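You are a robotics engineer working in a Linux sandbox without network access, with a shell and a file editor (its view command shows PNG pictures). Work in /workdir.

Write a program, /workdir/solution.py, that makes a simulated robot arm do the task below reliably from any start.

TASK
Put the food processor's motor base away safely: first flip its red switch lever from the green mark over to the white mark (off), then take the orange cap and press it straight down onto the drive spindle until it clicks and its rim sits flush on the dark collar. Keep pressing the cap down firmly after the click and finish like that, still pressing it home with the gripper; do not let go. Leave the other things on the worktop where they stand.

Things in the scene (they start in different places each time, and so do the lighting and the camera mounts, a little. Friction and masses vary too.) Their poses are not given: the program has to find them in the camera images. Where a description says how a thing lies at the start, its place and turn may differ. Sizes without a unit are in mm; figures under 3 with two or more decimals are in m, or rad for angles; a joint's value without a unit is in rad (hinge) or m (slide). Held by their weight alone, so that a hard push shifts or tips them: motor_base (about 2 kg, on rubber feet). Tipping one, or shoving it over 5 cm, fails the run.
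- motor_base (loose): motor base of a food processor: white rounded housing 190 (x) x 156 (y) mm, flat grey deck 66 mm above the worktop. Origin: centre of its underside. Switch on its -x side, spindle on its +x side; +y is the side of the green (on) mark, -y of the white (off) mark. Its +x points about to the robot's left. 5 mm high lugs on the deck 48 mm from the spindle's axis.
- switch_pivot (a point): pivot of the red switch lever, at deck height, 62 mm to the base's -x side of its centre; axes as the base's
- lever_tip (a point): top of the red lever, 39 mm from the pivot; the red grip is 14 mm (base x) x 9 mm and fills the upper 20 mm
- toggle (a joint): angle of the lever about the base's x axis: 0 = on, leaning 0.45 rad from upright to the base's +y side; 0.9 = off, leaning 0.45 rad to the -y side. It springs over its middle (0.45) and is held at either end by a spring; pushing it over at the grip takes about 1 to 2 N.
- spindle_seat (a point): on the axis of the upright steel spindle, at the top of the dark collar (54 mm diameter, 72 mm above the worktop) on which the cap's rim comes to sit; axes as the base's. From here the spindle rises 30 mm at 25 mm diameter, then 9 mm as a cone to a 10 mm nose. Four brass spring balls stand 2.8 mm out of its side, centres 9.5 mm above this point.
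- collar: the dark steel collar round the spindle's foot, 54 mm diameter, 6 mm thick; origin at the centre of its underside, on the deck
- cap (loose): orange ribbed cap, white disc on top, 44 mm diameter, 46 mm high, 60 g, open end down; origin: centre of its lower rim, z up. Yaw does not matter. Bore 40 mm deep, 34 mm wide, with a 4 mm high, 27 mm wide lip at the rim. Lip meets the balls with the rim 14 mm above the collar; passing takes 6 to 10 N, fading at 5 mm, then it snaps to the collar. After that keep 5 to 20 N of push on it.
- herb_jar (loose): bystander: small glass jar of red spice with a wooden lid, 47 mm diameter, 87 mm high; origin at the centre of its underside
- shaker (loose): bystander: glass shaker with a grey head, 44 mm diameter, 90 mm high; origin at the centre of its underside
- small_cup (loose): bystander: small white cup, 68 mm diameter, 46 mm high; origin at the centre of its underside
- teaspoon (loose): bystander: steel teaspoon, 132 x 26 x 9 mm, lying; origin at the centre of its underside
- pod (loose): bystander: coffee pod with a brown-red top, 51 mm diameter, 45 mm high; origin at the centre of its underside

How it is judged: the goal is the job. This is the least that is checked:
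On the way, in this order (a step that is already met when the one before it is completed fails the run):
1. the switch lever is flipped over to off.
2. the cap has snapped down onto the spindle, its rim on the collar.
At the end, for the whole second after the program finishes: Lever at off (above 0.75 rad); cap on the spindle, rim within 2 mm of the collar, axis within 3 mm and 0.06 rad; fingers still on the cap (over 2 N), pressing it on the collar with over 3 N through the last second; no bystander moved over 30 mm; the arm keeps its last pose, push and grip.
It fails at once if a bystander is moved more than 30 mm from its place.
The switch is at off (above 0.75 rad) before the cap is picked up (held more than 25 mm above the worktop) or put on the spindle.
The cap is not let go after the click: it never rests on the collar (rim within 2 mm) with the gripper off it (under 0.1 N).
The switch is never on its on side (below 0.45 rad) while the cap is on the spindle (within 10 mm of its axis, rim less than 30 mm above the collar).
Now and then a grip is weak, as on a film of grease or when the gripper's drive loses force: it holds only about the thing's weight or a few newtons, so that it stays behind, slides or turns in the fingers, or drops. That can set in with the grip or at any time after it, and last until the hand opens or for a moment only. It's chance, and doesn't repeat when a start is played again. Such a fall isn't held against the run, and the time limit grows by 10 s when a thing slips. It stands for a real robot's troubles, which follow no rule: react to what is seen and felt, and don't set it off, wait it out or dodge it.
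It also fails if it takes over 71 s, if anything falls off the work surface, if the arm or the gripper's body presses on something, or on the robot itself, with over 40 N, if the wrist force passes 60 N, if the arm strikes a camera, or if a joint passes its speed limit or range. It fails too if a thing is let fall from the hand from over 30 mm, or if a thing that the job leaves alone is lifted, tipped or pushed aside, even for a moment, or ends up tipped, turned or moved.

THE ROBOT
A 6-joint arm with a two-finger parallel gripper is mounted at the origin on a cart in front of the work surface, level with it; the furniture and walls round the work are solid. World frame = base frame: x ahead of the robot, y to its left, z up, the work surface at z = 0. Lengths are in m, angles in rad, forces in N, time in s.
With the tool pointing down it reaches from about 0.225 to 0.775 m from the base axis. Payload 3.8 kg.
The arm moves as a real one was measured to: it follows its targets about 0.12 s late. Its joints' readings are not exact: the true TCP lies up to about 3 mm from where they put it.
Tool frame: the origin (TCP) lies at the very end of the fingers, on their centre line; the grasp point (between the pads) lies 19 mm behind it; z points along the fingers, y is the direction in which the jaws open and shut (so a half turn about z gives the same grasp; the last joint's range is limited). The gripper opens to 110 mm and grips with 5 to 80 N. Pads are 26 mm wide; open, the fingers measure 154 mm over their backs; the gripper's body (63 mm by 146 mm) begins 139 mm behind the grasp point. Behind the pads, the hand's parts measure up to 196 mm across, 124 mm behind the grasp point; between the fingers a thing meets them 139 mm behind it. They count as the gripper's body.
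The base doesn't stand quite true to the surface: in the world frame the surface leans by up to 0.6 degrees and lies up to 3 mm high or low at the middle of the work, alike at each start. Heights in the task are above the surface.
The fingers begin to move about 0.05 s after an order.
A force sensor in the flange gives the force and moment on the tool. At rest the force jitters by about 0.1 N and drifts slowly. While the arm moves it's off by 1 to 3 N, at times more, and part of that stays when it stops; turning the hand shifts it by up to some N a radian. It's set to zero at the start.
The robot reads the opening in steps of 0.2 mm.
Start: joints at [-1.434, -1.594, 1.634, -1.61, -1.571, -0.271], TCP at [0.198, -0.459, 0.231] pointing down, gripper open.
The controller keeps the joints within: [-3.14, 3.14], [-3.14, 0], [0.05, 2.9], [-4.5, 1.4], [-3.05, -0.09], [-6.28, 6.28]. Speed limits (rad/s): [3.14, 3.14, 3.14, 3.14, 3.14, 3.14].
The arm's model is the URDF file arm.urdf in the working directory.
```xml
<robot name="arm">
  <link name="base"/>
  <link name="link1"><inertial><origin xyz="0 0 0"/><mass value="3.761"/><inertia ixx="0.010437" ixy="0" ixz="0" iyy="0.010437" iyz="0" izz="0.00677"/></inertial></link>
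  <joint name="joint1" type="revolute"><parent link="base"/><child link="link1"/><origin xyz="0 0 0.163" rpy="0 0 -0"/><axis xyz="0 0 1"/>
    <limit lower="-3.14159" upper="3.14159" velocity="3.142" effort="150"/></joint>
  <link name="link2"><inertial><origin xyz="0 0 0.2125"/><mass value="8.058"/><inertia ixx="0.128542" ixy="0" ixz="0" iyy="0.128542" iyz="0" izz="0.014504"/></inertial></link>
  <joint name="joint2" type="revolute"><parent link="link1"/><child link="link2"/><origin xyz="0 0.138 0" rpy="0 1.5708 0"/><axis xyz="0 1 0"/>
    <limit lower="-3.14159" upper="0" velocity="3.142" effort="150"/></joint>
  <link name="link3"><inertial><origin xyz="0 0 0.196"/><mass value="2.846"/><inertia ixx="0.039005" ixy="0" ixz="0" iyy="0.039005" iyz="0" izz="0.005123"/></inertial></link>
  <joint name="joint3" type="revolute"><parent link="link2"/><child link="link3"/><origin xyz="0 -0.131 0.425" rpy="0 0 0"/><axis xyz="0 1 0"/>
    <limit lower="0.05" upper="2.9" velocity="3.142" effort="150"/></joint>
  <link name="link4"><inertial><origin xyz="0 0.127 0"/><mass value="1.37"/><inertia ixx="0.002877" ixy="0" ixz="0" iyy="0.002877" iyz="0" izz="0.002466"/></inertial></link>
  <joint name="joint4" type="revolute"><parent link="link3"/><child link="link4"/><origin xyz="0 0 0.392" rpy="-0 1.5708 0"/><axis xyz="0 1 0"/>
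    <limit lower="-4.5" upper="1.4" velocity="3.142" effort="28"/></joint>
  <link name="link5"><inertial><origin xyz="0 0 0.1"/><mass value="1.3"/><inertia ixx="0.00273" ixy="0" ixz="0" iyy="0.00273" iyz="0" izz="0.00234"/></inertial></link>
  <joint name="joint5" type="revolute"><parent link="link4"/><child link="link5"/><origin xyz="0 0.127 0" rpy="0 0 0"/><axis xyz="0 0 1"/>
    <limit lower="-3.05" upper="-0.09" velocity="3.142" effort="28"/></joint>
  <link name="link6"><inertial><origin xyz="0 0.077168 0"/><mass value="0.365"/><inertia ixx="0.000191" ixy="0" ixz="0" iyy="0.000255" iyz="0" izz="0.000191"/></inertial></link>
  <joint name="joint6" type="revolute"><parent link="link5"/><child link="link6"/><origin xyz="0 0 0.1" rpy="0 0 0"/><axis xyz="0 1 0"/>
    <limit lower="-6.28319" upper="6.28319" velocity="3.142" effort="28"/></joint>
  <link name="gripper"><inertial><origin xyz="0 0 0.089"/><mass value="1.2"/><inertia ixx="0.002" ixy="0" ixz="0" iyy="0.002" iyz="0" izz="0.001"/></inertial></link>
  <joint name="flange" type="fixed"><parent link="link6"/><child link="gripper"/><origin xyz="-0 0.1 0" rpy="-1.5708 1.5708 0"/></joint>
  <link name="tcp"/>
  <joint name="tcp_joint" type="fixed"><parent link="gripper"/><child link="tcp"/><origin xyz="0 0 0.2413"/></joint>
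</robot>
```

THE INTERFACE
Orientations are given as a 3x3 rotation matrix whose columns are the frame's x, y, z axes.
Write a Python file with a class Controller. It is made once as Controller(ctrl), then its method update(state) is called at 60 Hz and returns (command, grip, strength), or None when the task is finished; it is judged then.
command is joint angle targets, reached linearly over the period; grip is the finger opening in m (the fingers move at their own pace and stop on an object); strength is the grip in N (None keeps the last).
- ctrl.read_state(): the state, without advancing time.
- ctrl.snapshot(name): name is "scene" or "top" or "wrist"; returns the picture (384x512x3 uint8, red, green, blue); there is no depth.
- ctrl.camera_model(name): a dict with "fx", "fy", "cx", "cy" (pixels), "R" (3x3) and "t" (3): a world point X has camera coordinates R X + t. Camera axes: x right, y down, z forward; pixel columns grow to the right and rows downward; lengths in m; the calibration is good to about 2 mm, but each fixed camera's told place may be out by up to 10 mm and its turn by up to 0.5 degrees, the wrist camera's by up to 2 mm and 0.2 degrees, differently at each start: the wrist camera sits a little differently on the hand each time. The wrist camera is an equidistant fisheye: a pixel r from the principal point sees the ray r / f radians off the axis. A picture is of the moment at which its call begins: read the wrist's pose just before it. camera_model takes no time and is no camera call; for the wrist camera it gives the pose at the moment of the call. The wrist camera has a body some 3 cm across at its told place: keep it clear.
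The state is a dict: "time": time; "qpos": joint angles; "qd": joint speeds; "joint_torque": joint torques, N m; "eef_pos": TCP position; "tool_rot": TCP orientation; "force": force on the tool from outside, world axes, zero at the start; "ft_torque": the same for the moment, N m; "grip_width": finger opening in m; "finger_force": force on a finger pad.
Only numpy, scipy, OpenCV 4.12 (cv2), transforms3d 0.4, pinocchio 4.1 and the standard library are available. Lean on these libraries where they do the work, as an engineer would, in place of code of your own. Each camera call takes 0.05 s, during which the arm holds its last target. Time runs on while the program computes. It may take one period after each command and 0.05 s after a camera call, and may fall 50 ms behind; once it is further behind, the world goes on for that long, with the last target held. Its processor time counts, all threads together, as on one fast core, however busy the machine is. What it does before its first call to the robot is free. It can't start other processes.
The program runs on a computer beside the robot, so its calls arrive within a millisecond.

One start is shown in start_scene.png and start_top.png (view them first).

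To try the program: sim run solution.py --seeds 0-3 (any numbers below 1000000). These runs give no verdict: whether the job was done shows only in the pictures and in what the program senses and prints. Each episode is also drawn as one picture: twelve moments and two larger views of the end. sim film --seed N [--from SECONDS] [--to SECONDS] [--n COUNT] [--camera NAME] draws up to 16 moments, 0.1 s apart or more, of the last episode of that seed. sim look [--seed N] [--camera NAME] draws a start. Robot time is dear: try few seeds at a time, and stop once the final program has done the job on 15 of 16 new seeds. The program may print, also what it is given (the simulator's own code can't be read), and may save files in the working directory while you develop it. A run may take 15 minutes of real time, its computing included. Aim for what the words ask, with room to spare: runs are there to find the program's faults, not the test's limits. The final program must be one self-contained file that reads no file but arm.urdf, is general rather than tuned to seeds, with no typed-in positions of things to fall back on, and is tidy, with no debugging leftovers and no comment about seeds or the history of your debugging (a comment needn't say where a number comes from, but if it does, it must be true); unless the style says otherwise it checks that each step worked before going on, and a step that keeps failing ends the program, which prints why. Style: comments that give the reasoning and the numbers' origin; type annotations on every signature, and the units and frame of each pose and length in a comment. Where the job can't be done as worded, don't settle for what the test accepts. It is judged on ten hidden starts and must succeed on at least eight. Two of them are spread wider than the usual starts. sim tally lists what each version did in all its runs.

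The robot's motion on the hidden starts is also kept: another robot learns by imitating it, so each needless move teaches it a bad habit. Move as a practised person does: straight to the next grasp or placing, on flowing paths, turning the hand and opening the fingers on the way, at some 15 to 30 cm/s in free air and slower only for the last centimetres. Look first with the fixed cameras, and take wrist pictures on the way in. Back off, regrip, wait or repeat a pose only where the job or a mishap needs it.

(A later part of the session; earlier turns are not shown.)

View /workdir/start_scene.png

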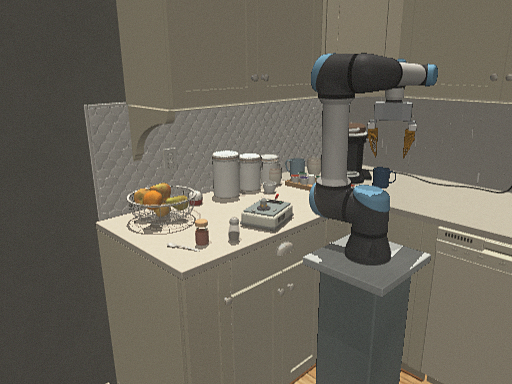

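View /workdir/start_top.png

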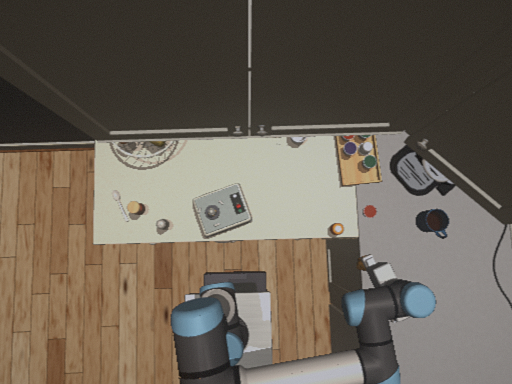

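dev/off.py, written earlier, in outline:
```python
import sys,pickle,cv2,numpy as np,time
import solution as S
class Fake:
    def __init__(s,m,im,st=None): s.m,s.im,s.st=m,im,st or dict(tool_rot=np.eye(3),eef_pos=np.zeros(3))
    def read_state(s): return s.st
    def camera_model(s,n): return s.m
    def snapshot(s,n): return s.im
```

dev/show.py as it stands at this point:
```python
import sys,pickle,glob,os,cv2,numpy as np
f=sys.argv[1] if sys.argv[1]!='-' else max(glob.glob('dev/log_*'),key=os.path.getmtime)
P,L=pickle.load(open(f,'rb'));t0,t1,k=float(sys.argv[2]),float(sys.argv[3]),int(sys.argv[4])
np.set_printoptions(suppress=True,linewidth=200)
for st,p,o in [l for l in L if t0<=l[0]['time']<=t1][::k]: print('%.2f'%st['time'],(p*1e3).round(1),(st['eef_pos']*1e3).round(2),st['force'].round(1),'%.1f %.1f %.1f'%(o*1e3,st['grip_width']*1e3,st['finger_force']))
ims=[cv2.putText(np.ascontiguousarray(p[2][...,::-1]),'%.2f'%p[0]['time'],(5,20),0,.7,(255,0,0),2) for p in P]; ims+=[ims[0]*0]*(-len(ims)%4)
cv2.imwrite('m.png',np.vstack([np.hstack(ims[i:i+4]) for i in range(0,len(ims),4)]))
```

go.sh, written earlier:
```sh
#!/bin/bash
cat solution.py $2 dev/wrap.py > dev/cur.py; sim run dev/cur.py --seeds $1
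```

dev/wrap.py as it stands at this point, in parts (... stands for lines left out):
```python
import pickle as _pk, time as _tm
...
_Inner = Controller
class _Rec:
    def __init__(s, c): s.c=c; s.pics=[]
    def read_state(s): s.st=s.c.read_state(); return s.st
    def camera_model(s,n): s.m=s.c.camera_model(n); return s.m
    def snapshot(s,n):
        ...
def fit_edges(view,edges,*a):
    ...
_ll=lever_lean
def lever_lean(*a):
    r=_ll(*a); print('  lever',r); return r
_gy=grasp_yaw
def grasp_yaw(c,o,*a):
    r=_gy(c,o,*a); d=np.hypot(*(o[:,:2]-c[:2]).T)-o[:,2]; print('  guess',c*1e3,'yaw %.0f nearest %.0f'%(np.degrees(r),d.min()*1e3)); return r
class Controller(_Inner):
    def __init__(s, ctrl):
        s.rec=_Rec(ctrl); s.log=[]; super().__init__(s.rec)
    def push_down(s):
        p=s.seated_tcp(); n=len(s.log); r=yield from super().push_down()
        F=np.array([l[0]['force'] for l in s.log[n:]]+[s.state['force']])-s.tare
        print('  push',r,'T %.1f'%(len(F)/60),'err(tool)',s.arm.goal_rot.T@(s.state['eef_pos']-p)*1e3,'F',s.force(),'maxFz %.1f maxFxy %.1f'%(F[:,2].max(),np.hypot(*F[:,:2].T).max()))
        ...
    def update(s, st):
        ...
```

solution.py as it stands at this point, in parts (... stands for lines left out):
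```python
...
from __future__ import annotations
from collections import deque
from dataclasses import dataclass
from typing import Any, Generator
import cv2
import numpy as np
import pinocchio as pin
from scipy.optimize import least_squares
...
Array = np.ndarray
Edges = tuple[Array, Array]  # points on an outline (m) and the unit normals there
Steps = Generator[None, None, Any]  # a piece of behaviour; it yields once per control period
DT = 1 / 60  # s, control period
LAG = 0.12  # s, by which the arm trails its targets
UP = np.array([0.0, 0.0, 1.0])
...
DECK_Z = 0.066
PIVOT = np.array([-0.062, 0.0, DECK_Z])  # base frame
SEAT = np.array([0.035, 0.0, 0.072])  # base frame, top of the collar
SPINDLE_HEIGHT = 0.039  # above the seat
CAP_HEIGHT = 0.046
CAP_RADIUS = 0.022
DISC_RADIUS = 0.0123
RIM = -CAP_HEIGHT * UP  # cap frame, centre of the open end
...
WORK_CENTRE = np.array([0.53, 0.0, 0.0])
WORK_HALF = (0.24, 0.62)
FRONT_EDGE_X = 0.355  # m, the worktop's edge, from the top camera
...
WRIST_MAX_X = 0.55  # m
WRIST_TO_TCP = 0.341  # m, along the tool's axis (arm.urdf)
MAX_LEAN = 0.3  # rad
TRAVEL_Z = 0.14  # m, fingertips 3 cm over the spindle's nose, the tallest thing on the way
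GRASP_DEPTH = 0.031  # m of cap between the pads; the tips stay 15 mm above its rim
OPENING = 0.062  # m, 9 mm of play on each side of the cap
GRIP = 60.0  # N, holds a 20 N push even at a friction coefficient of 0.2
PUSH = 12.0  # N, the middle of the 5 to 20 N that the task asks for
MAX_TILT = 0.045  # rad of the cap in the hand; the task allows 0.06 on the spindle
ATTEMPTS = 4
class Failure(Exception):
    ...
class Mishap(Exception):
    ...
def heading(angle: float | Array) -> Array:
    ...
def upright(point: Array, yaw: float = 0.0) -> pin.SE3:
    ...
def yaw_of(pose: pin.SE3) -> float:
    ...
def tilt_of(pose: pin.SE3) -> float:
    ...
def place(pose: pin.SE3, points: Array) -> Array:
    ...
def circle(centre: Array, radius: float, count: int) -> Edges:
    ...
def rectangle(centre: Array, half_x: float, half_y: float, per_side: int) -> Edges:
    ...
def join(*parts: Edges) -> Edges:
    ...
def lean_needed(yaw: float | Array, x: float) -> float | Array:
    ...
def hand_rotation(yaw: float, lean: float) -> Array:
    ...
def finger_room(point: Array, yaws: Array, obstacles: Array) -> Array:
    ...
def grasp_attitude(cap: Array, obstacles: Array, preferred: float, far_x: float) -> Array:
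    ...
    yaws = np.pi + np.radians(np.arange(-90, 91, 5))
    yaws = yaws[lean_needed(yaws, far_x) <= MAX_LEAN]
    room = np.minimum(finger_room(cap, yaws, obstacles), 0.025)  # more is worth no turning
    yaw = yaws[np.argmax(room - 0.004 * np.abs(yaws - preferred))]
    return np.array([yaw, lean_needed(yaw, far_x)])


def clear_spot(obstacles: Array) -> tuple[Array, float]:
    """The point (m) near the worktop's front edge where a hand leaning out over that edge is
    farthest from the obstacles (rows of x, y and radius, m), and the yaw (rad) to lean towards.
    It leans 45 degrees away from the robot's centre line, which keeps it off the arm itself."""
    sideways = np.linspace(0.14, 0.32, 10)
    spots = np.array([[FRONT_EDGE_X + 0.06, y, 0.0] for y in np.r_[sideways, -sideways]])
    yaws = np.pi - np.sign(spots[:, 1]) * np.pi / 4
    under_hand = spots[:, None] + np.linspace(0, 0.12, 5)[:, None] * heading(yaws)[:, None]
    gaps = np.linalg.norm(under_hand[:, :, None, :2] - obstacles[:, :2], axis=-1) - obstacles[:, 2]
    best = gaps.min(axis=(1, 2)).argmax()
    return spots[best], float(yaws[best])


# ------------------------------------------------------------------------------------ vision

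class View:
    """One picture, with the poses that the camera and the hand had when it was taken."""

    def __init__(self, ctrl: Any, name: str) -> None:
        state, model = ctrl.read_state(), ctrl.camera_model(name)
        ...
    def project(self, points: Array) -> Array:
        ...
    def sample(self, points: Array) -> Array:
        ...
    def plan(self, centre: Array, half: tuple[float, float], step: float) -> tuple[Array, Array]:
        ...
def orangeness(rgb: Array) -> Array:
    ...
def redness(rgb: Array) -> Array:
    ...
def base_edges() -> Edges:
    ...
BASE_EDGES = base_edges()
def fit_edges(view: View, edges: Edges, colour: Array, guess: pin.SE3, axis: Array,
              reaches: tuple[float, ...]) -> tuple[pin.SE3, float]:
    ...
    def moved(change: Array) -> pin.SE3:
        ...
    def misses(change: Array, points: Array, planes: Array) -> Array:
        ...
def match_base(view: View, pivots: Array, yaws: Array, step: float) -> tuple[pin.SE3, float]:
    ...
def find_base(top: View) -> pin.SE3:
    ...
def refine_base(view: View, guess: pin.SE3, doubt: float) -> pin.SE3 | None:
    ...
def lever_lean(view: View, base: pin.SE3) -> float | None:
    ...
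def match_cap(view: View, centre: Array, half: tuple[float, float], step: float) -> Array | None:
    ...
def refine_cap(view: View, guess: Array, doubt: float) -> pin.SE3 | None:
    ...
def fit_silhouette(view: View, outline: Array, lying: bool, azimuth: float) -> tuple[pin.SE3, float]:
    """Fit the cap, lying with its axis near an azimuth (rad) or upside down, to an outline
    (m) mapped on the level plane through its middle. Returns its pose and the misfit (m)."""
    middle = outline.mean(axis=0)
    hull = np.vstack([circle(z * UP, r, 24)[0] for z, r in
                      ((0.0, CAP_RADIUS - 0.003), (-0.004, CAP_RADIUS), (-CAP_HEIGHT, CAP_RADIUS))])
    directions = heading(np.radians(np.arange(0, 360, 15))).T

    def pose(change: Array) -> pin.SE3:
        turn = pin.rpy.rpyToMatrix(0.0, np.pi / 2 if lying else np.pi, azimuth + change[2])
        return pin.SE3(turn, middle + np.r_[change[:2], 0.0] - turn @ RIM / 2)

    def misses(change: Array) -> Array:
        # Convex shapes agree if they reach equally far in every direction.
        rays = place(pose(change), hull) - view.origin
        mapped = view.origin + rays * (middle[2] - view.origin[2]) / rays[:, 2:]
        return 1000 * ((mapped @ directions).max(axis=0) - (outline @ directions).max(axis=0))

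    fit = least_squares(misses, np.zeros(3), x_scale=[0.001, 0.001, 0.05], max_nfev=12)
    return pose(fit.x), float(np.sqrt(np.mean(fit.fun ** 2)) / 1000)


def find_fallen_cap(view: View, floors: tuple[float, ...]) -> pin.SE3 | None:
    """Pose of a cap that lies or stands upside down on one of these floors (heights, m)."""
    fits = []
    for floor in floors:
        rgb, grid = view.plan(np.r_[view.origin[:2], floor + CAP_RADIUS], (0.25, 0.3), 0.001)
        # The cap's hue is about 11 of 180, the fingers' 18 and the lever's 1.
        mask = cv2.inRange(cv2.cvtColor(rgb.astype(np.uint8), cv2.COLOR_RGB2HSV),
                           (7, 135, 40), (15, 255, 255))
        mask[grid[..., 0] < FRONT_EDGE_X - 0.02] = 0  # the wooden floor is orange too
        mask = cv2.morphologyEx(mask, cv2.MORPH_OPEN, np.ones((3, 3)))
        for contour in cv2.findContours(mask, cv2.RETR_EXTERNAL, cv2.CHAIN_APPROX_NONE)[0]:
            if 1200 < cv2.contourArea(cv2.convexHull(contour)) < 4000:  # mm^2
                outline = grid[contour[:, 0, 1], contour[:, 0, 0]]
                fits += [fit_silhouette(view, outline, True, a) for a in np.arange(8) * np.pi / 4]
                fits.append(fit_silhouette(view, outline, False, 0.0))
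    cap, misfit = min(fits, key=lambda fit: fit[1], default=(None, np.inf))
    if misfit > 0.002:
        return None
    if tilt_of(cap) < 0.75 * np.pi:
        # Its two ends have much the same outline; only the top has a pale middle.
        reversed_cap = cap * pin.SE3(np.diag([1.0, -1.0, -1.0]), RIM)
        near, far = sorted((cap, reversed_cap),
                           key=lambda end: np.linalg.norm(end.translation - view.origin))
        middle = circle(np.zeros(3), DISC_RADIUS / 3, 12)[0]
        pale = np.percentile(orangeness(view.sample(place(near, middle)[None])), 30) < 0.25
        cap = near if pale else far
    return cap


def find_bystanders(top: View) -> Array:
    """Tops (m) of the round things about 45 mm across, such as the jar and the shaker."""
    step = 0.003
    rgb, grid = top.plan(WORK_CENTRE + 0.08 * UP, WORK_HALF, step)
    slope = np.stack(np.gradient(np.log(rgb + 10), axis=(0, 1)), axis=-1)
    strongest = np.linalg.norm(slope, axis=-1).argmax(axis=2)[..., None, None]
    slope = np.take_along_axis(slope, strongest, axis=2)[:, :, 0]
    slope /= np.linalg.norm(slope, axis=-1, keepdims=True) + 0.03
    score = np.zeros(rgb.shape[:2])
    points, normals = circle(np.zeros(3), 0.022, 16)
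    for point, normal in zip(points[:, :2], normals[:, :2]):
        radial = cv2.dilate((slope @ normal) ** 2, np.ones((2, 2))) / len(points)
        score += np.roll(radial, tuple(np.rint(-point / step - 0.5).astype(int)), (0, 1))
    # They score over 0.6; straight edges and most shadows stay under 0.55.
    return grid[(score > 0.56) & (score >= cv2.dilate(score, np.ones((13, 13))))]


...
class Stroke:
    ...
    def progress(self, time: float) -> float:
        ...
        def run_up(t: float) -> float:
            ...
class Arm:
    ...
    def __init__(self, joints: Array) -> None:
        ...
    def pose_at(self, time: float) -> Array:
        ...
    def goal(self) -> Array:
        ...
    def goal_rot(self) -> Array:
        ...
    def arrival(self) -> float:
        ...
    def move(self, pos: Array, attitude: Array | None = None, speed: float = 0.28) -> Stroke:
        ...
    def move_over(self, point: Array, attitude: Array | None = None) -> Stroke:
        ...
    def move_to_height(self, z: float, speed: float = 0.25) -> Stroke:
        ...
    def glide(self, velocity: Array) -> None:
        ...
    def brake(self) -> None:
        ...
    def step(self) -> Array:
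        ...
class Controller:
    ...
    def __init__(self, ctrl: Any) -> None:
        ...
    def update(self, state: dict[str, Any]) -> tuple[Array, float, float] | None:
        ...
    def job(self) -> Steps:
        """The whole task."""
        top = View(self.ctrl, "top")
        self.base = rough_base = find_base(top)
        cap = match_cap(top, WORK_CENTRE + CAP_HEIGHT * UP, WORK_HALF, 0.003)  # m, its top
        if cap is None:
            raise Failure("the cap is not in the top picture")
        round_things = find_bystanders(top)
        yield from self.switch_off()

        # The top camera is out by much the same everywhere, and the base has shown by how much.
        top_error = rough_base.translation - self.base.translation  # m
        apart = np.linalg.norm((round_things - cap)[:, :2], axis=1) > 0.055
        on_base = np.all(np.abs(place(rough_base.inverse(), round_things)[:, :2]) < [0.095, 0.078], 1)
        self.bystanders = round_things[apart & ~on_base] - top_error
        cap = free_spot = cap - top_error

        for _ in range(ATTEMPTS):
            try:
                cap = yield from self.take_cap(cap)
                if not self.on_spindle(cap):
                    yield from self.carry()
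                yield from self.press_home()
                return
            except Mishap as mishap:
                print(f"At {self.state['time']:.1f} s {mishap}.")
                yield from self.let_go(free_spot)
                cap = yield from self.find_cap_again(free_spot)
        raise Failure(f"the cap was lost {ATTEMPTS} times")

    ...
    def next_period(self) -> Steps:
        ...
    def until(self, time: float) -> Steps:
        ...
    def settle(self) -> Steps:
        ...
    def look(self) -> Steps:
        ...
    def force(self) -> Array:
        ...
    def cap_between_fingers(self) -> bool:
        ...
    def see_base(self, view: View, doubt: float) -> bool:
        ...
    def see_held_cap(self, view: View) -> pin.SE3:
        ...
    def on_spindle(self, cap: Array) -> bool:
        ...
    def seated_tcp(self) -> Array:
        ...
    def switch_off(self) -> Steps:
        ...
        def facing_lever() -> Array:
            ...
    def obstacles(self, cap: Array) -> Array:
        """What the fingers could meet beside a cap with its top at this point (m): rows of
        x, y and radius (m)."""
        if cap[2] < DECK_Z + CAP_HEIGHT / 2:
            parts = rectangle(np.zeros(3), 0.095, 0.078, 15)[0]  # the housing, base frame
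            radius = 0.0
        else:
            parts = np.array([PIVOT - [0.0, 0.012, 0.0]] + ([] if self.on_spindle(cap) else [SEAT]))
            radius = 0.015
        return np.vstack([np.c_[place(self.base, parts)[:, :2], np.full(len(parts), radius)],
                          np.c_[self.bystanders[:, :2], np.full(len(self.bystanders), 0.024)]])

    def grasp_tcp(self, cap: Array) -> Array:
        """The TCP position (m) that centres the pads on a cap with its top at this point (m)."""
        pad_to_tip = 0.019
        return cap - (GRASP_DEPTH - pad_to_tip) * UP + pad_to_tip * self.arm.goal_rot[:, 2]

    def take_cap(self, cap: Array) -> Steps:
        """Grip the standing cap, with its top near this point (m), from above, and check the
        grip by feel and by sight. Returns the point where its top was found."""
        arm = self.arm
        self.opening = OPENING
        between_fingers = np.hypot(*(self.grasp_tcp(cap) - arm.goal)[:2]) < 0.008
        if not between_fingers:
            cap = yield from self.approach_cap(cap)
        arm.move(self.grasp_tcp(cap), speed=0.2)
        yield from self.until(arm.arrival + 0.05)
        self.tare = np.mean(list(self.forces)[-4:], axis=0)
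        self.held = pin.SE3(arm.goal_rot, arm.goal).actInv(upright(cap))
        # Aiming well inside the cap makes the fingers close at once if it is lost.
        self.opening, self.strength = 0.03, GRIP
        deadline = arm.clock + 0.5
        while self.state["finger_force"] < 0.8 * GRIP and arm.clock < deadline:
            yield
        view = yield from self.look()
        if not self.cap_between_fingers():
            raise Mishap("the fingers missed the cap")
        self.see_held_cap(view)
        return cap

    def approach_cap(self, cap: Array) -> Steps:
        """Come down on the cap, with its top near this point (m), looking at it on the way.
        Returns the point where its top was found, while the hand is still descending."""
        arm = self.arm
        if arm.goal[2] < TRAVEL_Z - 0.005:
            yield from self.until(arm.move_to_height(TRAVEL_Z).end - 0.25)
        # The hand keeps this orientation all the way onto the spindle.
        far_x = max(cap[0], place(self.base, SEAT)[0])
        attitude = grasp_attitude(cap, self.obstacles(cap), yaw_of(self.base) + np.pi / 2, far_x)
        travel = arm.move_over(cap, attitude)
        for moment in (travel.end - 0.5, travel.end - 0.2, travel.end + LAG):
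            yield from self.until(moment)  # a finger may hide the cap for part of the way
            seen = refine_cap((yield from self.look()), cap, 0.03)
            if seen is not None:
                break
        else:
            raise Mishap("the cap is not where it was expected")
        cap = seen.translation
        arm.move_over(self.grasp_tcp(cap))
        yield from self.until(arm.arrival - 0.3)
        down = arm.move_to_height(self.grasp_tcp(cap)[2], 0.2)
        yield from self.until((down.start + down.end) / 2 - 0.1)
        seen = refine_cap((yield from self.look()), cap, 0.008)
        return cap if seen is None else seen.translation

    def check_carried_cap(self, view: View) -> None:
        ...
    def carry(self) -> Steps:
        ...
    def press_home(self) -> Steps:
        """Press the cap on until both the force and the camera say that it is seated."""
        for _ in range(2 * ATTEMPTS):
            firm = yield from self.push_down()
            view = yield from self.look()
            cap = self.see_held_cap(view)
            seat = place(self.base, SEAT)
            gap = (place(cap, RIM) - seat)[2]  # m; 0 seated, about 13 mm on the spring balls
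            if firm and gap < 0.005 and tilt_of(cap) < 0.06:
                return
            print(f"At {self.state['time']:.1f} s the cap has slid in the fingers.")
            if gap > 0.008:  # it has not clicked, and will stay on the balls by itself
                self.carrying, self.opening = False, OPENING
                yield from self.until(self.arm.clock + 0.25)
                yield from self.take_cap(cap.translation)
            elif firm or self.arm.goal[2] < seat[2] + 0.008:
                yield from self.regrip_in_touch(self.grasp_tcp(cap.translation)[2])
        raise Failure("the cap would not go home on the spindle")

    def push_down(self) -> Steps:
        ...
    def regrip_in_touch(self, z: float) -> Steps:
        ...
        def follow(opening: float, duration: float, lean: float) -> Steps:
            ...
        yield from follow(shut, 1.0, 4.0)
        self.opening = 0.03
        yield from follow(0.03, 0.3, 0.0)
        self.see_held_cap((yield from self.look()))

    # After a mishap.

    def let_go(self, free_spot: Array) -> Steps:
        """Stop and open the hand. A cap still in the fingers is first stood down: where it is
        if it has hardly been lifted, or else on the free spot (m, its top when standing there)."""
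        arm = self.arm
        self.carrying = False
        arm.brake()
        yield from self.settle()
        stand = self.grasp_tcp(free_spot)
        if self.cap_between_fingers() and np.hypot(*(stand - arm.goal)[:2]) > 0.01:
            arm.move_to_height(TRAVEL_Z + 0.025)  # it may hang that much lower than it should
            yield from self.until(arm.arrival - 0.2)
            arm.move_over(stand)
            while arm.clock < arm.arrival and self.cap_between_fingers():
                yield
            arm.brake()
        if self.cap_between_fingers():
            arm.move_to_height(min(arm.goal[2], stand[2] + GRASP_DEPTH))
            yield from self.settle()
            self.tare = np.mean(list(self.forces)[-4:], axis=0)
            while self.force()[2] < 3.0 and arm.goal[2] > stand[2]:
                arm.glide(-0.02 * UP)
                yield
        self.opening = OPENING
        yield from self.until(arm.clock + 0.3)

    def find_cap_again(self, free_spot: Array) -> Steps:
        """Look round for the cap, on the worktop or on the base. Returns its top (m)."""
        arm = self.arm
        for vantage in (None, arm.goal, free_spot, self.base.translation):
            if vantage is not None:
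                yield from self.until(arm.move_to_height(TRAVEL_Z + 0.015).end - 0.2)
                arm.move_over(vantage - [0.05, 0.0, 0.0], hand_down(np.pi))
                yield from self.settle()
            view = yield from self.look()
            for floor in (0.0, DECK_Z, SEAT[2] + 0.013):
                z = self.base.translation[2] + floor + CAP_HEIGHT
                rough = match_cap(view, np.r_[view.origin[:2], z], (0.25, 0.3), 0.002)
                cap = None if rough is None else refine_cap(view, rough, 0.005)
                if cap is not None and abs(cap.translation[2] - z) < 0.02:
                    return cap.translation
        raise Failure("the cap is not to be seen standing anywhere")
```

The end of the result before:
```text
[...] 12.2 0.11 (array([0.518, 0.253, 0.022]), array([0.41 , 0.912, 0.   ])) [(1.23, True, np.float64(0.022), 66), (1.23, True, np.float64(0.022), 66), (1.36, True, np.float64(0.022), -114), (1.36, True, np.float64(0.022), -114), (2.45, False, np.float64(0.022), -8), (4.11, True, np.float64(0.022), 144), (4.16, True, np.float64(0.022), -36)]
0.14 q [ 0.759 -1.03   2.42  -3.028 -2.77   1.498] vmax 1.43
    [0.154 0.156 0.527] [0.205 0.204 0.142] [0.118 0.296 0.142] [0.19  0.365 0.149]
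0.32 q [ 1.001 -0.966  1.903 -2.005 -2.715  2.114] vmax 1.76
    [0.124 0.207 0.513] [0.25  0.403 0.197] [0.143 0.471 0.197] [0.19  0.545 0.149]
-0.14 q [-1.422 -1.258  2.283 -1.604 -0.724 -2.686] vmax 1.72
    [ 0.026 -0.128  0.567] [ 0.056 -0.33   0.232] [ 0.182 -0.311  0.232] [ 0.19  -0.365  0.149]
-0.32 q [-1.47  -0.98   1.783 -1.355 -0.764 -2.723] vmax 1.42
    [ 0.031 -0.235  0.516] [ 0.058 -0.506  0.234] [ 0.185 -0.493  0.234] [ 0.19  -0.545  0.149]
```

```bash
cd /workdir; cat > dev/selfc.py <<'E'
import sys;sys.path.insert(0,'dev')
from off import *
from solution import *
q0=np.array([-1.434,-1.594,1.634,-1.61,-1.571,-0.271])
def seg(T,a,b,r): return [(T.act(np.array(a)+t*(np.array(b)-a)),r) for t in np.linspace(0,1,14)]
def clear(A):
    pin.framesForwardKinematics(A.model,A.data,A.joints);M=A.data.oMi;T=A.data.oMf[A.tcp]
    low=seg(pin.SE3.Identity(),[0,0,0.],[0,0,.18],.075)+seg(M[2],[0,0,0.],[0,0,.425],.065)
    fore=seg(M[3],[0,0,0.],[0,0,.392],.045)+seg(M[4],[0,-.02,0.],[0,.06,0],.045)
    wr=seg(M[4],[0,0,0.],[0,.127,0],.045)+seg(M[5],[0,0,-.03],[0,0,.1],.045)+seg(M[6],[0,-.03,0.],[0,.1,0],.045)
    def box(p):
        l=T.actInv(p);return min(np.linalg.norm(np.maximum(abs(l-[0,0,-.2])-[.032,.073,.042],0)),np.linalg.norm(np.maximum(abs(l-[0,0,-.14])-[.02,.098,.02],0)),np.linalg.norm(l-[-.076,0,-.221])-.02)
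    g=min(box(p)-r for p,r in low+fore);w=min(np.linalg.norm(p-s)-r-t for p,r in low for s,t in wr)
    return min(g,w),min(p[2]-r for p,r in fore+wr)
for y in (-.38,-.3,-.22,-.14,.2,.24,.28,.32,.36):
    row=[]
    for yaw in ((195,210,225,240) if y<0 else (135,150,165,180,195)):
        A=Arm(q0);A.move(np.array([.415,y,.14]),np.array([np.pi,0]))
        while A.strokes:A.step()
        A.move(np.array([.415,y,.025]),np.array([np.radians(yaw),1.2]))
        while A.strokes:A.step()
        c=clear(A);row.append('%d: %4.0f z%3.0f q4 %.1f q5 %.1f'%(yaw,c[0]*1e3,c[1]*1e3,*A.joints[3:5]))
    print(y,' | '.join(row))
for p in ([.37,0,.01],[.37,.1,.01],[.38,-.2,.14]):
  r=[]
  for yaw in range(0,360,45):
    A=Arm(q0);A.move(np.array(p),np.array([np.radians(yaw),0]))
    while A.strokes:A.step()
    r.append((round(clear(A)[0]*1e3),round(A.joints[5],1)))
  print(p,*['%d/%.1f'%x for x in r])
E
python3 dev/selfc.py
```

```text
-0.38 195:  116 z 67 q4 -1.9 q5 -0.5 | 210:  112 z 67 q4 -1.5 q5 -0.6 | 225:  108 z 67 q4 -1.3 q5 -0.8 | 240:  103 z 67 q4 -1.0 q5 -0.9
-0.3 195:  115 z 67 q4 -2.0 q5 -0.5 | 210:  112 z 67 q4 -1.6 q5 -0.6 | 225:  109 z 67 q4 -1.4 q5 -0.8 | 240:  104 z 67 q4 -1.2 q5 -0.9
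-0.22 195:   68 z 67 q4 -2.1 q5 -0.5 | 210:  112 z 67 q4 -1.7 q5 -0.6 | 225:  109 z 67 q4 -1.5 q5 -0.7 | 240:  105 z 67 q4 -1.3 q5 -0.9
-0.14 195:    4 z 67 q4 -2.0 q5 -0.5 | 210:   92 z 67 q4 -1.8 q5 -0.6 | 225:  110 z 67 q4 -1.6 q5 -0.7 | 240:  106 z 67 q4 -1.4 q5 -0.8
0.2 135:  -15 z 67 q4 -2.6 q5 -2.8 | 150:  -10 z 44 q4 -3.6 q5 -2.7 | 165:  -14 z -1 q4 -4.4 q5 -2.5 | 180:  -31 z-15 q4 -4.9 q5 -2.0 | 195:  -96 z-16 q4 -5.6 q5 -1.2
0.24 135:   -7 z 67 q4 -2.4 q5 -2.8 | 150:  -10 z 61 q4 -3.3 q5 -2.7 | 165:   -8 z  5 q4 -4.1 q5 -2.6 | 180:   -3 z-13 q4 -4.7 q5 -2.2 | 195:  -69 z-17 q4 -5.2 q5 -1.5
0.28 135:    2 z 67 q4 -2.2 q5 -2.7 | 150:  -12 z 67 q4 -3.1 q5 -2.8 | 165:  -10 z 13 q4 -3.9 q5 -2.6 | 180:    2 z-11 q4 -4.5 q5 -2.3 | 195:  -29 z-17 q4 -4.9 q5 -1.7
0.32 135:   -4 z 67 q4 -2.0 q5 -2.7 | 150:  -15 z 67 q4 -2.9 q5 -2.8 | 165:  -11 z 21 q4 -3.8 q5 -2.7 | 180:    3 z -8 q4 -4.3 q5 -2.4 | 195:   11 z-16 q4 -4.7 q5 -1.9
0.36 135:   -9 z 67 q4 -1.9 q5 -2.7 | 150:  -18 z 67 q4 -2.7 q5 -2.8 | 165:  -11 z 29 q4 -3.6 q5 -2.7 | 180:    2 z -5 q4 -4.2 q5 -2.4 | 195:   29 z-15 q4 -4.6 q5 -2.0
[0.37, 0, 0.01] 65/2.8 74/2.0 64/1.2 63/0.4 86/-0.4 76/-1.2 64/-1.9 63/-2.7
[0.37, 0.1, 0.01] 72/3.0 66/2.3 63/1.5 63/0.7 79/-0.1 85/-0.9 63/-1.7 63/-2.4
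[0.38, -0.2, 0.14] 65/2.3 63/1.6 64/0.8 76/-0.0 86/-0.8 63/-1.6 64/-2.4 74/-3.2
```

```bash
cd /workdir; python3 - <<'E'
s=open('solution.py').read()
def rep(a,b):
    global s
    assert s.count(a)==1,a
    s=s.replace(a,b)
a=s.index('def clear_spot('); b=s.index('# ------------------------------------------------------------------------------------ vision')
s=s[:a]+'''def clear_spot(obstacles: Array) -> tuple[Array, float]:
    """The point (m) near the worktop's front edge where a hand that leans far over is clearest
    of the obstacles (rows of x, y and radius, m), and the yaw (rad) to lean towards."""
    spots = np.array([[FRONT_EDGE_X + 0.06, y, 0.0] for y in np.arange(-0.38, 0.33, 0.02)])
    # Out over the edge and to the right; to the left it would fold against the forearm.
    yaws = np.radians(np.interp(spots[:, 1], [-0.2, 0.3], [225, 262]))
    behind = np.linspace(0, WRIST_TO_TCP, 12)  # m
    half_width = np.interp(behind, [0.05, 0.12], [0.055, 0.09])  # m, fingers, then body
    under_hand = spots[:, None] + behind[:, None] * heading(yaws)[:, None]
    gaps = np.linalg.norm(under_hand[:, :, None, :2] - obstacles[:, :2], axis=-1) - obstacles[:, 2]
    best = (gaps.min(axis=2) - half_width).min(axis=1).argmax()
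    return spots[best], float(yaws[best])


'''+s[b:]
a=s.index('    if tilt_of(cap) < 0.75 * np.pi:'); b=s.index('def find_bystanders(')
s=s[:a]+'''    # Its two ends have much the same outline; only the top has a pale middle.
    reversed_cap = cap * pin.SE3(np.diag([1.0, -1.0, -1.0]), RIM)
    near, far = sorted((cap, reversed_cap),
                       key=lambda end: np.linalg.norm(end.translation - view.origin))
    middle = place(near, circle(np.zeros(3), DISC_RADIUS / 3, 12)[0])
    return near if np.percentile(orangeness(view.sample(middle[None])), 30) < 0.25 else far


'''+s[b:]
rep('''    """Pose of a cap that lies or stands upside down on one of these floors (heights, m)."""''',
'''    """Pose of the cap, by its outline, on its side or on one end on one of these floors
    (heights, m). Which end is which can only be told if the camera sees one of them."""''')
rep('''lying with its axis near an azimuth (rad) or upside down, to an outline
    (m) mapped''','''lying with its axis near an azimuth (rad) or standing on end, to an outline
    (m) mapped''')
rep('''        for _ in range(ATTEMPTS):
            try:
                cap = yield from self.take_cap(cap)
''','''        for _ in range(ATTEMPTS):
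            try:
                cap = yield from self.take_cap(cap)
''')
a=s.index('    def let_go(')
s=s[:a]+'''    def let_go(self, free_spot: Array) -> Steps:
        """Stop and open the hand. A cap still in the fingers is first stood on the free spot
        (m, its top when standing there)."""
        arm = self.arm
        self.carrying = False
        arm.brake()
        yield from self.settle()
        stand = self.grasp_tcp(free_spot)
        if self.cap_between_fingers() and np.hypot(*(stand - arm.goal)[:2]) > 0.01:
            arm.move_to_height(TRAVEL_Z + 0.025)  # it may hang that much lower than it should
            yield from self.until(arm.arrival - 0.2)
            arm.move_over(stand)
            while arm.clock < arm.arrival and self.cap_between_fingers():
                yield
            arm.brake()
        if self.cap_between_fingers():
            arm.move_to_height(min(arm.goal[2], stand[2] + GRASP_DEPTH))
            yield from self.touch_down(stand[2])
        yield from self.release()

    def touch_down(self, lowest: float) -> Steps:
        """From the end of the path, sink until the cap touches, or the TCP to a height (m)."""
        yield from self.settle()
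        self.tare = np.mean(list(self.forces)[-4:], axis=0)
        while self.force()[2] < 2.5 and self.arm.goal[2] > lowest:
            self.arm.glide(-0.012 * UP)
            yield

    def find_cap_again(self, free_spot: Array) -> Steps:
        """Find the cap and, if it has toppled, stand it up again. Returns its top (m)."""
        for _ in range(ATTEMPTS):
            cap = yield from self.look_round(free_spot)
            if tilt_of(cap) < np.pi / 4:
                return cap.translation
            print("The cap has toppled; standing it up.")
            yield from self.stand_cap_up(cap)
        raise Failure("the cap could not be stood up")

    def spot_cap(self, view: View) -> pin.SE3 | None:
        """The cap's pose, however it has landed on the worktop or the base, if it is in view."""
        floors = self.base.translation[2] + np.array([0.0, DECK_Z, SEAT[2] + 0.013])  # m
        for z in floors + CAP_HEIGHT:
            rough = match_cap(view, np.r_[view.origin[:2], z], (0.25, 0.3), 0.002)
            cap = None if rough is None else refine_cap(view, rough, 0.005)
            if cap is not None and abs(cap.translation[2] - z) < 0.02:
                return cap
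        return find_fallen_cap(view, floors[:2])

    def look_round(self, free_spot: Array) -> Steps:
        """Look for the cap from where the hand is, then from a little nearer the robot, where
        the fingers hide less, over this place, the free spot (m) and the base's two sides."""
        arm = self.arm
        beside = [place(self.base, np.array([x, 0.0, 0.0])) for x in (0.13, -0.13)]
        for vantage in (None, arm.goal, free_spot, *beside):
            if vantage is not None:
                yield from self.rise()
                x = np.clip(vantage[0] - 0.06, FRONT_EDGE_X - 0.03, WRIST_MAX_X)
                arm.move_over(np.array([x, vantage[1]]), np.array([np.pi, 0.0]))
                yield from self.settle()
            cap = self.spot_cap((yield from self.look()))
            if cap is not None:
                return cap
        raise Failure("the cap is nowhere to be seen")

    def toppled_grasp(self, cap: pin.SE3) -> tuple[float, bool]:
        """The yaw (rad) for gripping a toppled cap from above, and whether that grasp can tip
        it up. It cannot if the cap lies so close to something that only its ends are free."""
        middle = place(cap, RIM / 2)
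        obstacles = self.obstacles(middle)
        if tilt_of(cap) > 0.75 * np.pi:
            return grasp_attitude(middle, obstacles, np.pi, WRIST_MAX_X)[0], True
        # Across its axis, with the camera over the top end: leaning then raises that end.
        across = np.arctan2(-cap.rotation[1, 2], -cap.rotation[0, 2]) % (2 * np.pi)
        yaws = np.array([across, across % np.pi + np.pi / 2])
        room = finger_room(middle, yaws, obstacles)
        free = bool(room[0] > 0.0 or room[0] > room[1])
        return float(yaws[0 if free else 1]), free

    def stand_cap_up(self, cap: pin.SE3) -> Steps:
        """Take a toppled cap to a clear spot and tip it through nearly a quarter turn, from
        where it falls onto its next face: from its side upright, from its top onto its side."""
        arm = self.arm
        yield from self.rise()
        # From above it the camera sees one end, and so whether the hand is the right way round.
        yaw, can_tip = self.toppled_grasp(cap)
        for _ in range(3):
            middle = place(cap, RIM / 2)
            if middle[0] > WRIST_MAX_X + 0.02:
                raise Failure("the cap has rolled too far under the wall cabinet")
            arm.move_over(middle, np.array([yaw, 0.0]))
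            yield from self.settle()
            cap = self.spot_cap((yield from self.look()))
            if cap is None or tilt_of(cap) < np.pi / 4:
                return
            last_yaw, (yaw, can_tip) = yaw, self.toppled_grasp(cap)
            if abs(yaw - last_yaw) < 0.3 and np.linalg.norm(place(cap, RIM / 2) - middle) < 0.015:
                break
        depth = 0.013  # m, of the fingertips below its middle, and so 9 mm above its floor
        middle = place(cap, RIM / 2)
        arm.move_over(middle, np.array([yaw, 0.0]))
        yield from self.until(arm.arrival - 0.2)
        arm.move_to_height(middle[2] - depth, 0.15)
        yield from self.close_on_cap()
        if not self.cap_between_fingers():
            yield from self.release()
            return

        spot, yaw = clear_spot(self.obstacles(np.zeros(3)))
        # 1.2 rad leaves it 0.37 rad from its new face, and it balances on its edge at 0.75 rad.
        lean = 1.2 if can_tip else 0.0
        half_height = CAP_RADIUS * np.cos(lean) + CAP_HEIGHT / 2 * np.sin(lean)  # m
        stand = (spot + (self.base.translation[2] + half_height) * UP
                 + depth * hand_rotation(yaw, lean)[:, 2])  # m, TCP
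        yield from self.rise()
        yield from self.until(arm.move_over(stand, np.array([yaw, 0.0])).end - 0.4)
        tip = arm.move_over(stand, np.array([yaw, lean]))
        yield from self.until(tip.end - 0.7)
        arm.move_to_height(stand[2] + 0.008, 0.15)
        yield from self.touch_down(stand[2] - 0.006)
        yield from self.release()
        yield from self.rise()
        arm.move_over(spot - [0.03, 0.0, 0.0], np.array([np.pi, 0.0]))
        yield from self.settle()
'''
rep('''        yield from self.until(arm.arrival + 0.05)
        self.tare = np.mean(list(self.forces)[-4:], axis=0)
        self.held = pin.SE3(arm.goal_rot, arm.goal).actInv(upright(cap))
        # Aiming well inside the cap makes the fingers close at once if it is lost.
        self.opening, self.strength = 0.03, GRIP
        deadline = arm.clock + 0.5
        while self.state["finger_force"] < 0.8 * GRIP and arm.clock < deadline:
            yield
        view''','''        yield from self.close_on_cap()
        self.held = pin.SE3(arm.goal_rot, arm.goal).actInv(upright(cap))
        view''')
rep('''    def take_cap(''','''    def rise(self) -> Steps:
        """Go up to the travelling height, and return when it is safe to start sideways."""
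        if self.arm.goal[2] < TRAVEL_Z:
            yield from self.until(self.arm.move_to_height(TRAVEL_Z).end - 0.15)

    def close_on_cap(self) -> Steps:
        """Close the fingers as the hand arrives, and wait for the grip to build up."""
        yield from self.until(self.arm.arrival + 0.05)
        self.tare = np.mean(list(self.forces)[-4:], axis=0)
        # Aiming well inside the cap makes the fingers close at once if it is lost.
        self.opening, self.strength = 0.03, GRIP
        deadline = self.arm.clock + 0.5
        while self.state["finger_force"] < 0.8 * GRIP and self.arm.clock < deadline:
            yield

    def release(self) -> Steps:
        """Open the fingers clear of the cap."""
        self.carrying, self.opening = False, OPENING
        yield from self.until(self.arm.clock + 0.3)

    def take_cap(''')
rep('''        if arm.goal[2] < TRAVEL_Z - 0.005:
            yield from self.until(arm.move_to_height(TRAVEL_Z).end - 0.25)
''','''        yield from self.rise()
''')
rep("if self.arm.goal[2] < TRAVEL_Z:","if self.arm.goal[2] < TRAVEL_Z - 0.005:")
rep('''                self.carrying, self.opening = False, OPENING
                yield from self.until(self.arm.clock + 0.25)
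''','''                yield from self.release()
''')
rep('''        """What the fingers could meet beside a cap with its top at this point (m): rows of
        x, y and radius (m)."""
        if cap[2] < DECK_Z + CAP_HEIGHT / 2:''','''        """What the fingers could meet beside the cap, given a point (m) on it: rows of x, y and
        radius (m)."""
        if cap[2] < DECK_Z:''')
rep("floors: tuple[float, ...]","floors: Array")
open('solution.py','w').write(s)
w=open('dev/wrap.py').read()
a=w.index('_gy=');b=w.index('class Controller(_Inner)')
w=w[:a]+'''_gy=grasp_attitude
def grasp_attitude(c,o,*a):
    r=_gy(c,o,*a); print('  guess',c*1e3,'att',np.degrees(r),'room',finger_room(c,r[:1],o)*1e3); return r
_ff=find_fallen_cap
def find_fallen_cap(*a):
    c=_ff(*a); print('  fallen',None if c is None else (place(c,RIM/2)*1e3,c.rotation[:,2]*10)); return c
_cs=clear_spot
def clear_spot(o):
    r=_cs(o); print('  spot',r[0]*1e3,np.degrees(r[1])); return r
'''+w[b:]
open('dev/wrap.py','w').write(w)
t=open('dev/selfc.py').read()
t=t[:t.index('for y in (-.38')]+'''for y in np.arange(-.38,.33,.07):
    yaw=np.radians(np.interp(y,[-.2,.3],[225,262]))
    A=Arm(q0);A.move(np.array([.415,y,.14]),np.array([yaw,0]))
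    while A.strokes:A.step()
    A.move(np.array([.415,y,.025]),np.array([yaw,1.2]));c=[]
    while A.strokes:A.step();c.append(clear(A))
    print(round(y,2),(np.min(c,0)*1e3).round(),A.joints.round(1),A.data.oMi[4].translation.round(2))
'''
open('dev/selfc.py','w').write(t)
E
python3 dev/selfc.py && dev/go.sh 2 dev/inj_drop.py; python3 dev/show.py - 0 0 1
```

View /workdir/m.png

```text
-0.38 [62. 67.] [-1.5 -0.9  1.6 -1.3 -0.8 -2.7] [ 0.06 -0.56  0.23]
-0.31 [62. 67.] [-1.5 -1.   1.8 -1.4 -0.8 -2.7] [ 0.06 -0.5   0.23]
-0.24 [63. 67.] [-1.5 -1.1  2.  -1.5 -0.7 -2.7] [ 0.06 -0.43  0.23]
-0.17 [65. 67.] [-1.4 -1.2  2.2 -1.5 -0.8 -2.7] [ 0.07 -0.37  0.23]
-0.1 [66. 67.] [-1.3 -1.3  2.3 -1.6 -0.8 -2.7] [ 0.09 -0.33  0.23]
-0.03 [67. 67.] [-1.2 -1.3  2.3 -1.6 -0.8 -2.7] [ 0.11 -0.29  0.23]
0.04 [70. 67.] [-1.1 -1.3  2.4 -1.7 -0.7 -2.7] [ 0.13 -0.25  0.23]
0.11 [73. 67.] [-1.  -1.4  2.5 -1.7 -0.7 -2.6] [ 0.16 -0.21  0.23]
0.18 [76. 67.] [-0.8 -1.4  2.5 -1.8 -0.6 -2.5] [ 0.19 -0.17  0.22]
0.25 [78. 67.] [-0.6 -1.3  2.5 -2.  -0.5 -2.4] [ 0.22 -0.13  0.22]
0.32 [81. 67.] [-0.4 -1.3  2.5 -2.3 -0.4 -2.1] [ 0.24 -0.08  0.2 ]
seed 2: ran (31.5 s, 0.68 s of it while the program computed)
  peaks (forces smoothed over 0.04 s; joint_speed as a share of its limit): {'wrist_N': 9.71, 'joint_speed': 0.47}
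  printed:
      base [491.8  -3.3  -0.4] yaw 72.3 sup 0.74
      base [492.1  -5.7  -0.1] yaw 72.3 sup 0.88
      lever -0.375
      guess [485.9 290.1  45.9] att [160.   0.] room [30.7]
      cap [484.4 291.4  47.2] tilt 1.0 sup 0.90 tool [29.9 99.1 92.9] rim [ 30.5  99.6 138.9]
      cap [484.6 290.   43.6] tilt 0.3 sup 1.00 tool [-0.4 -1.  71.3] rim [ -0.1  -1.  117.3]
      cap [484.7 290.2  45.3] tilt 0.5 sup 1.00 tool [ -0.    0.2 -32.7] rim [-0.5  0.2 13.3]
      cap [484.7 290.2  97.8] tilt 0.2 sup 1.00 tool [  0.1   0.2 -32.3] rim [ 0.2  0.2 13.7]
    INJECT drop 0.25 7.07
    At 7.4 s the cap slipped out of the fingers.
      fallen (array([520.1, 253.2,  21.9]), array([3.9, 9.2, 0. ]))
    The cap has toppled; standing it up.
      cap [315.  246.5  46.9] tilt 12.7 sup 0.21 tool [ 86.9 185.8  92.5] rim [ 93.7 193.3 137.4]
      cap [767.6 323.5 133.9] tilt 5.2 sup 0.42 tool [-162.2 -199.8    5.4] rim [-160.6 -196.    51.3]
      cap [788.  298.1 130.9] tilt 0.0 sup 0.00 tool [-146.9 -228.6    8.5] rim [-146.9 -228.6   54.5]
      fallen (array([521.9, 249.6,  21.9]), array([3.9, 9.2, 0. ]))
      spot [ 415. -200.    0.] 225.0
      cap [ 409.7 -203.1   46.9] tilt 0.7 sup 0.98 tool [-24.5  -3.2  93.1] rim [-23.9  -3.3 139.1]
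      guess [ 409.7 -203.1   46.9] att [160.   0.] room [55.1]
      cap [ 409.8 -203.2   47.5] tilt 0.6 sup 0.98 tool [-23.9  -2.8  92.5] rim [-23.4  -2.8 138.5]
      cap [ 409.2 -202.8   46. ] tilt 0.0 sup 1.00 tool [ 0.9  0.3 68.9] rim [  0.9   0.4 114.9]
      cap [ 408.6 -202.3   46.7] tilt 0.7 sup 1.00 tool [  0.7   0.2 -31.6] rim [ 0.1  0.3 14.3]
      cap [ 408.8 -202.4   95.6] tilt 0.9 sup 1.00 tool [  0.6   0.3 -31.7] rim [-0.1  0.3 14.3]
    INJECT drop 0.14 23.32
      cap [453.9 -91.5 171.6] tilt 0.8 sup 1.00 tool [  0.8   0.3 -31.4] rim [ 0.1  0.4 14.5]
      base [491.6  -4.9  -1.2] yaw 72.1 sup 0.62
    INJECT drop 0.06 23.61
    At 23.8 s the cap is not where the fingers should hold it.
      fallen None
      fallen None
      fallen None
      fallen None
      fallen None
    Stopped: the cap is nowhere to be seen.
    LOG dev/log_229101.pkl t 30.05
seed 2 drawn, picture: /workdir/pics/film_9_2.png
1 run
0.00 198.3 [ 198.31 -458.97  231.08] [0. 0. 0.] 0.0 110.4 0.0
```

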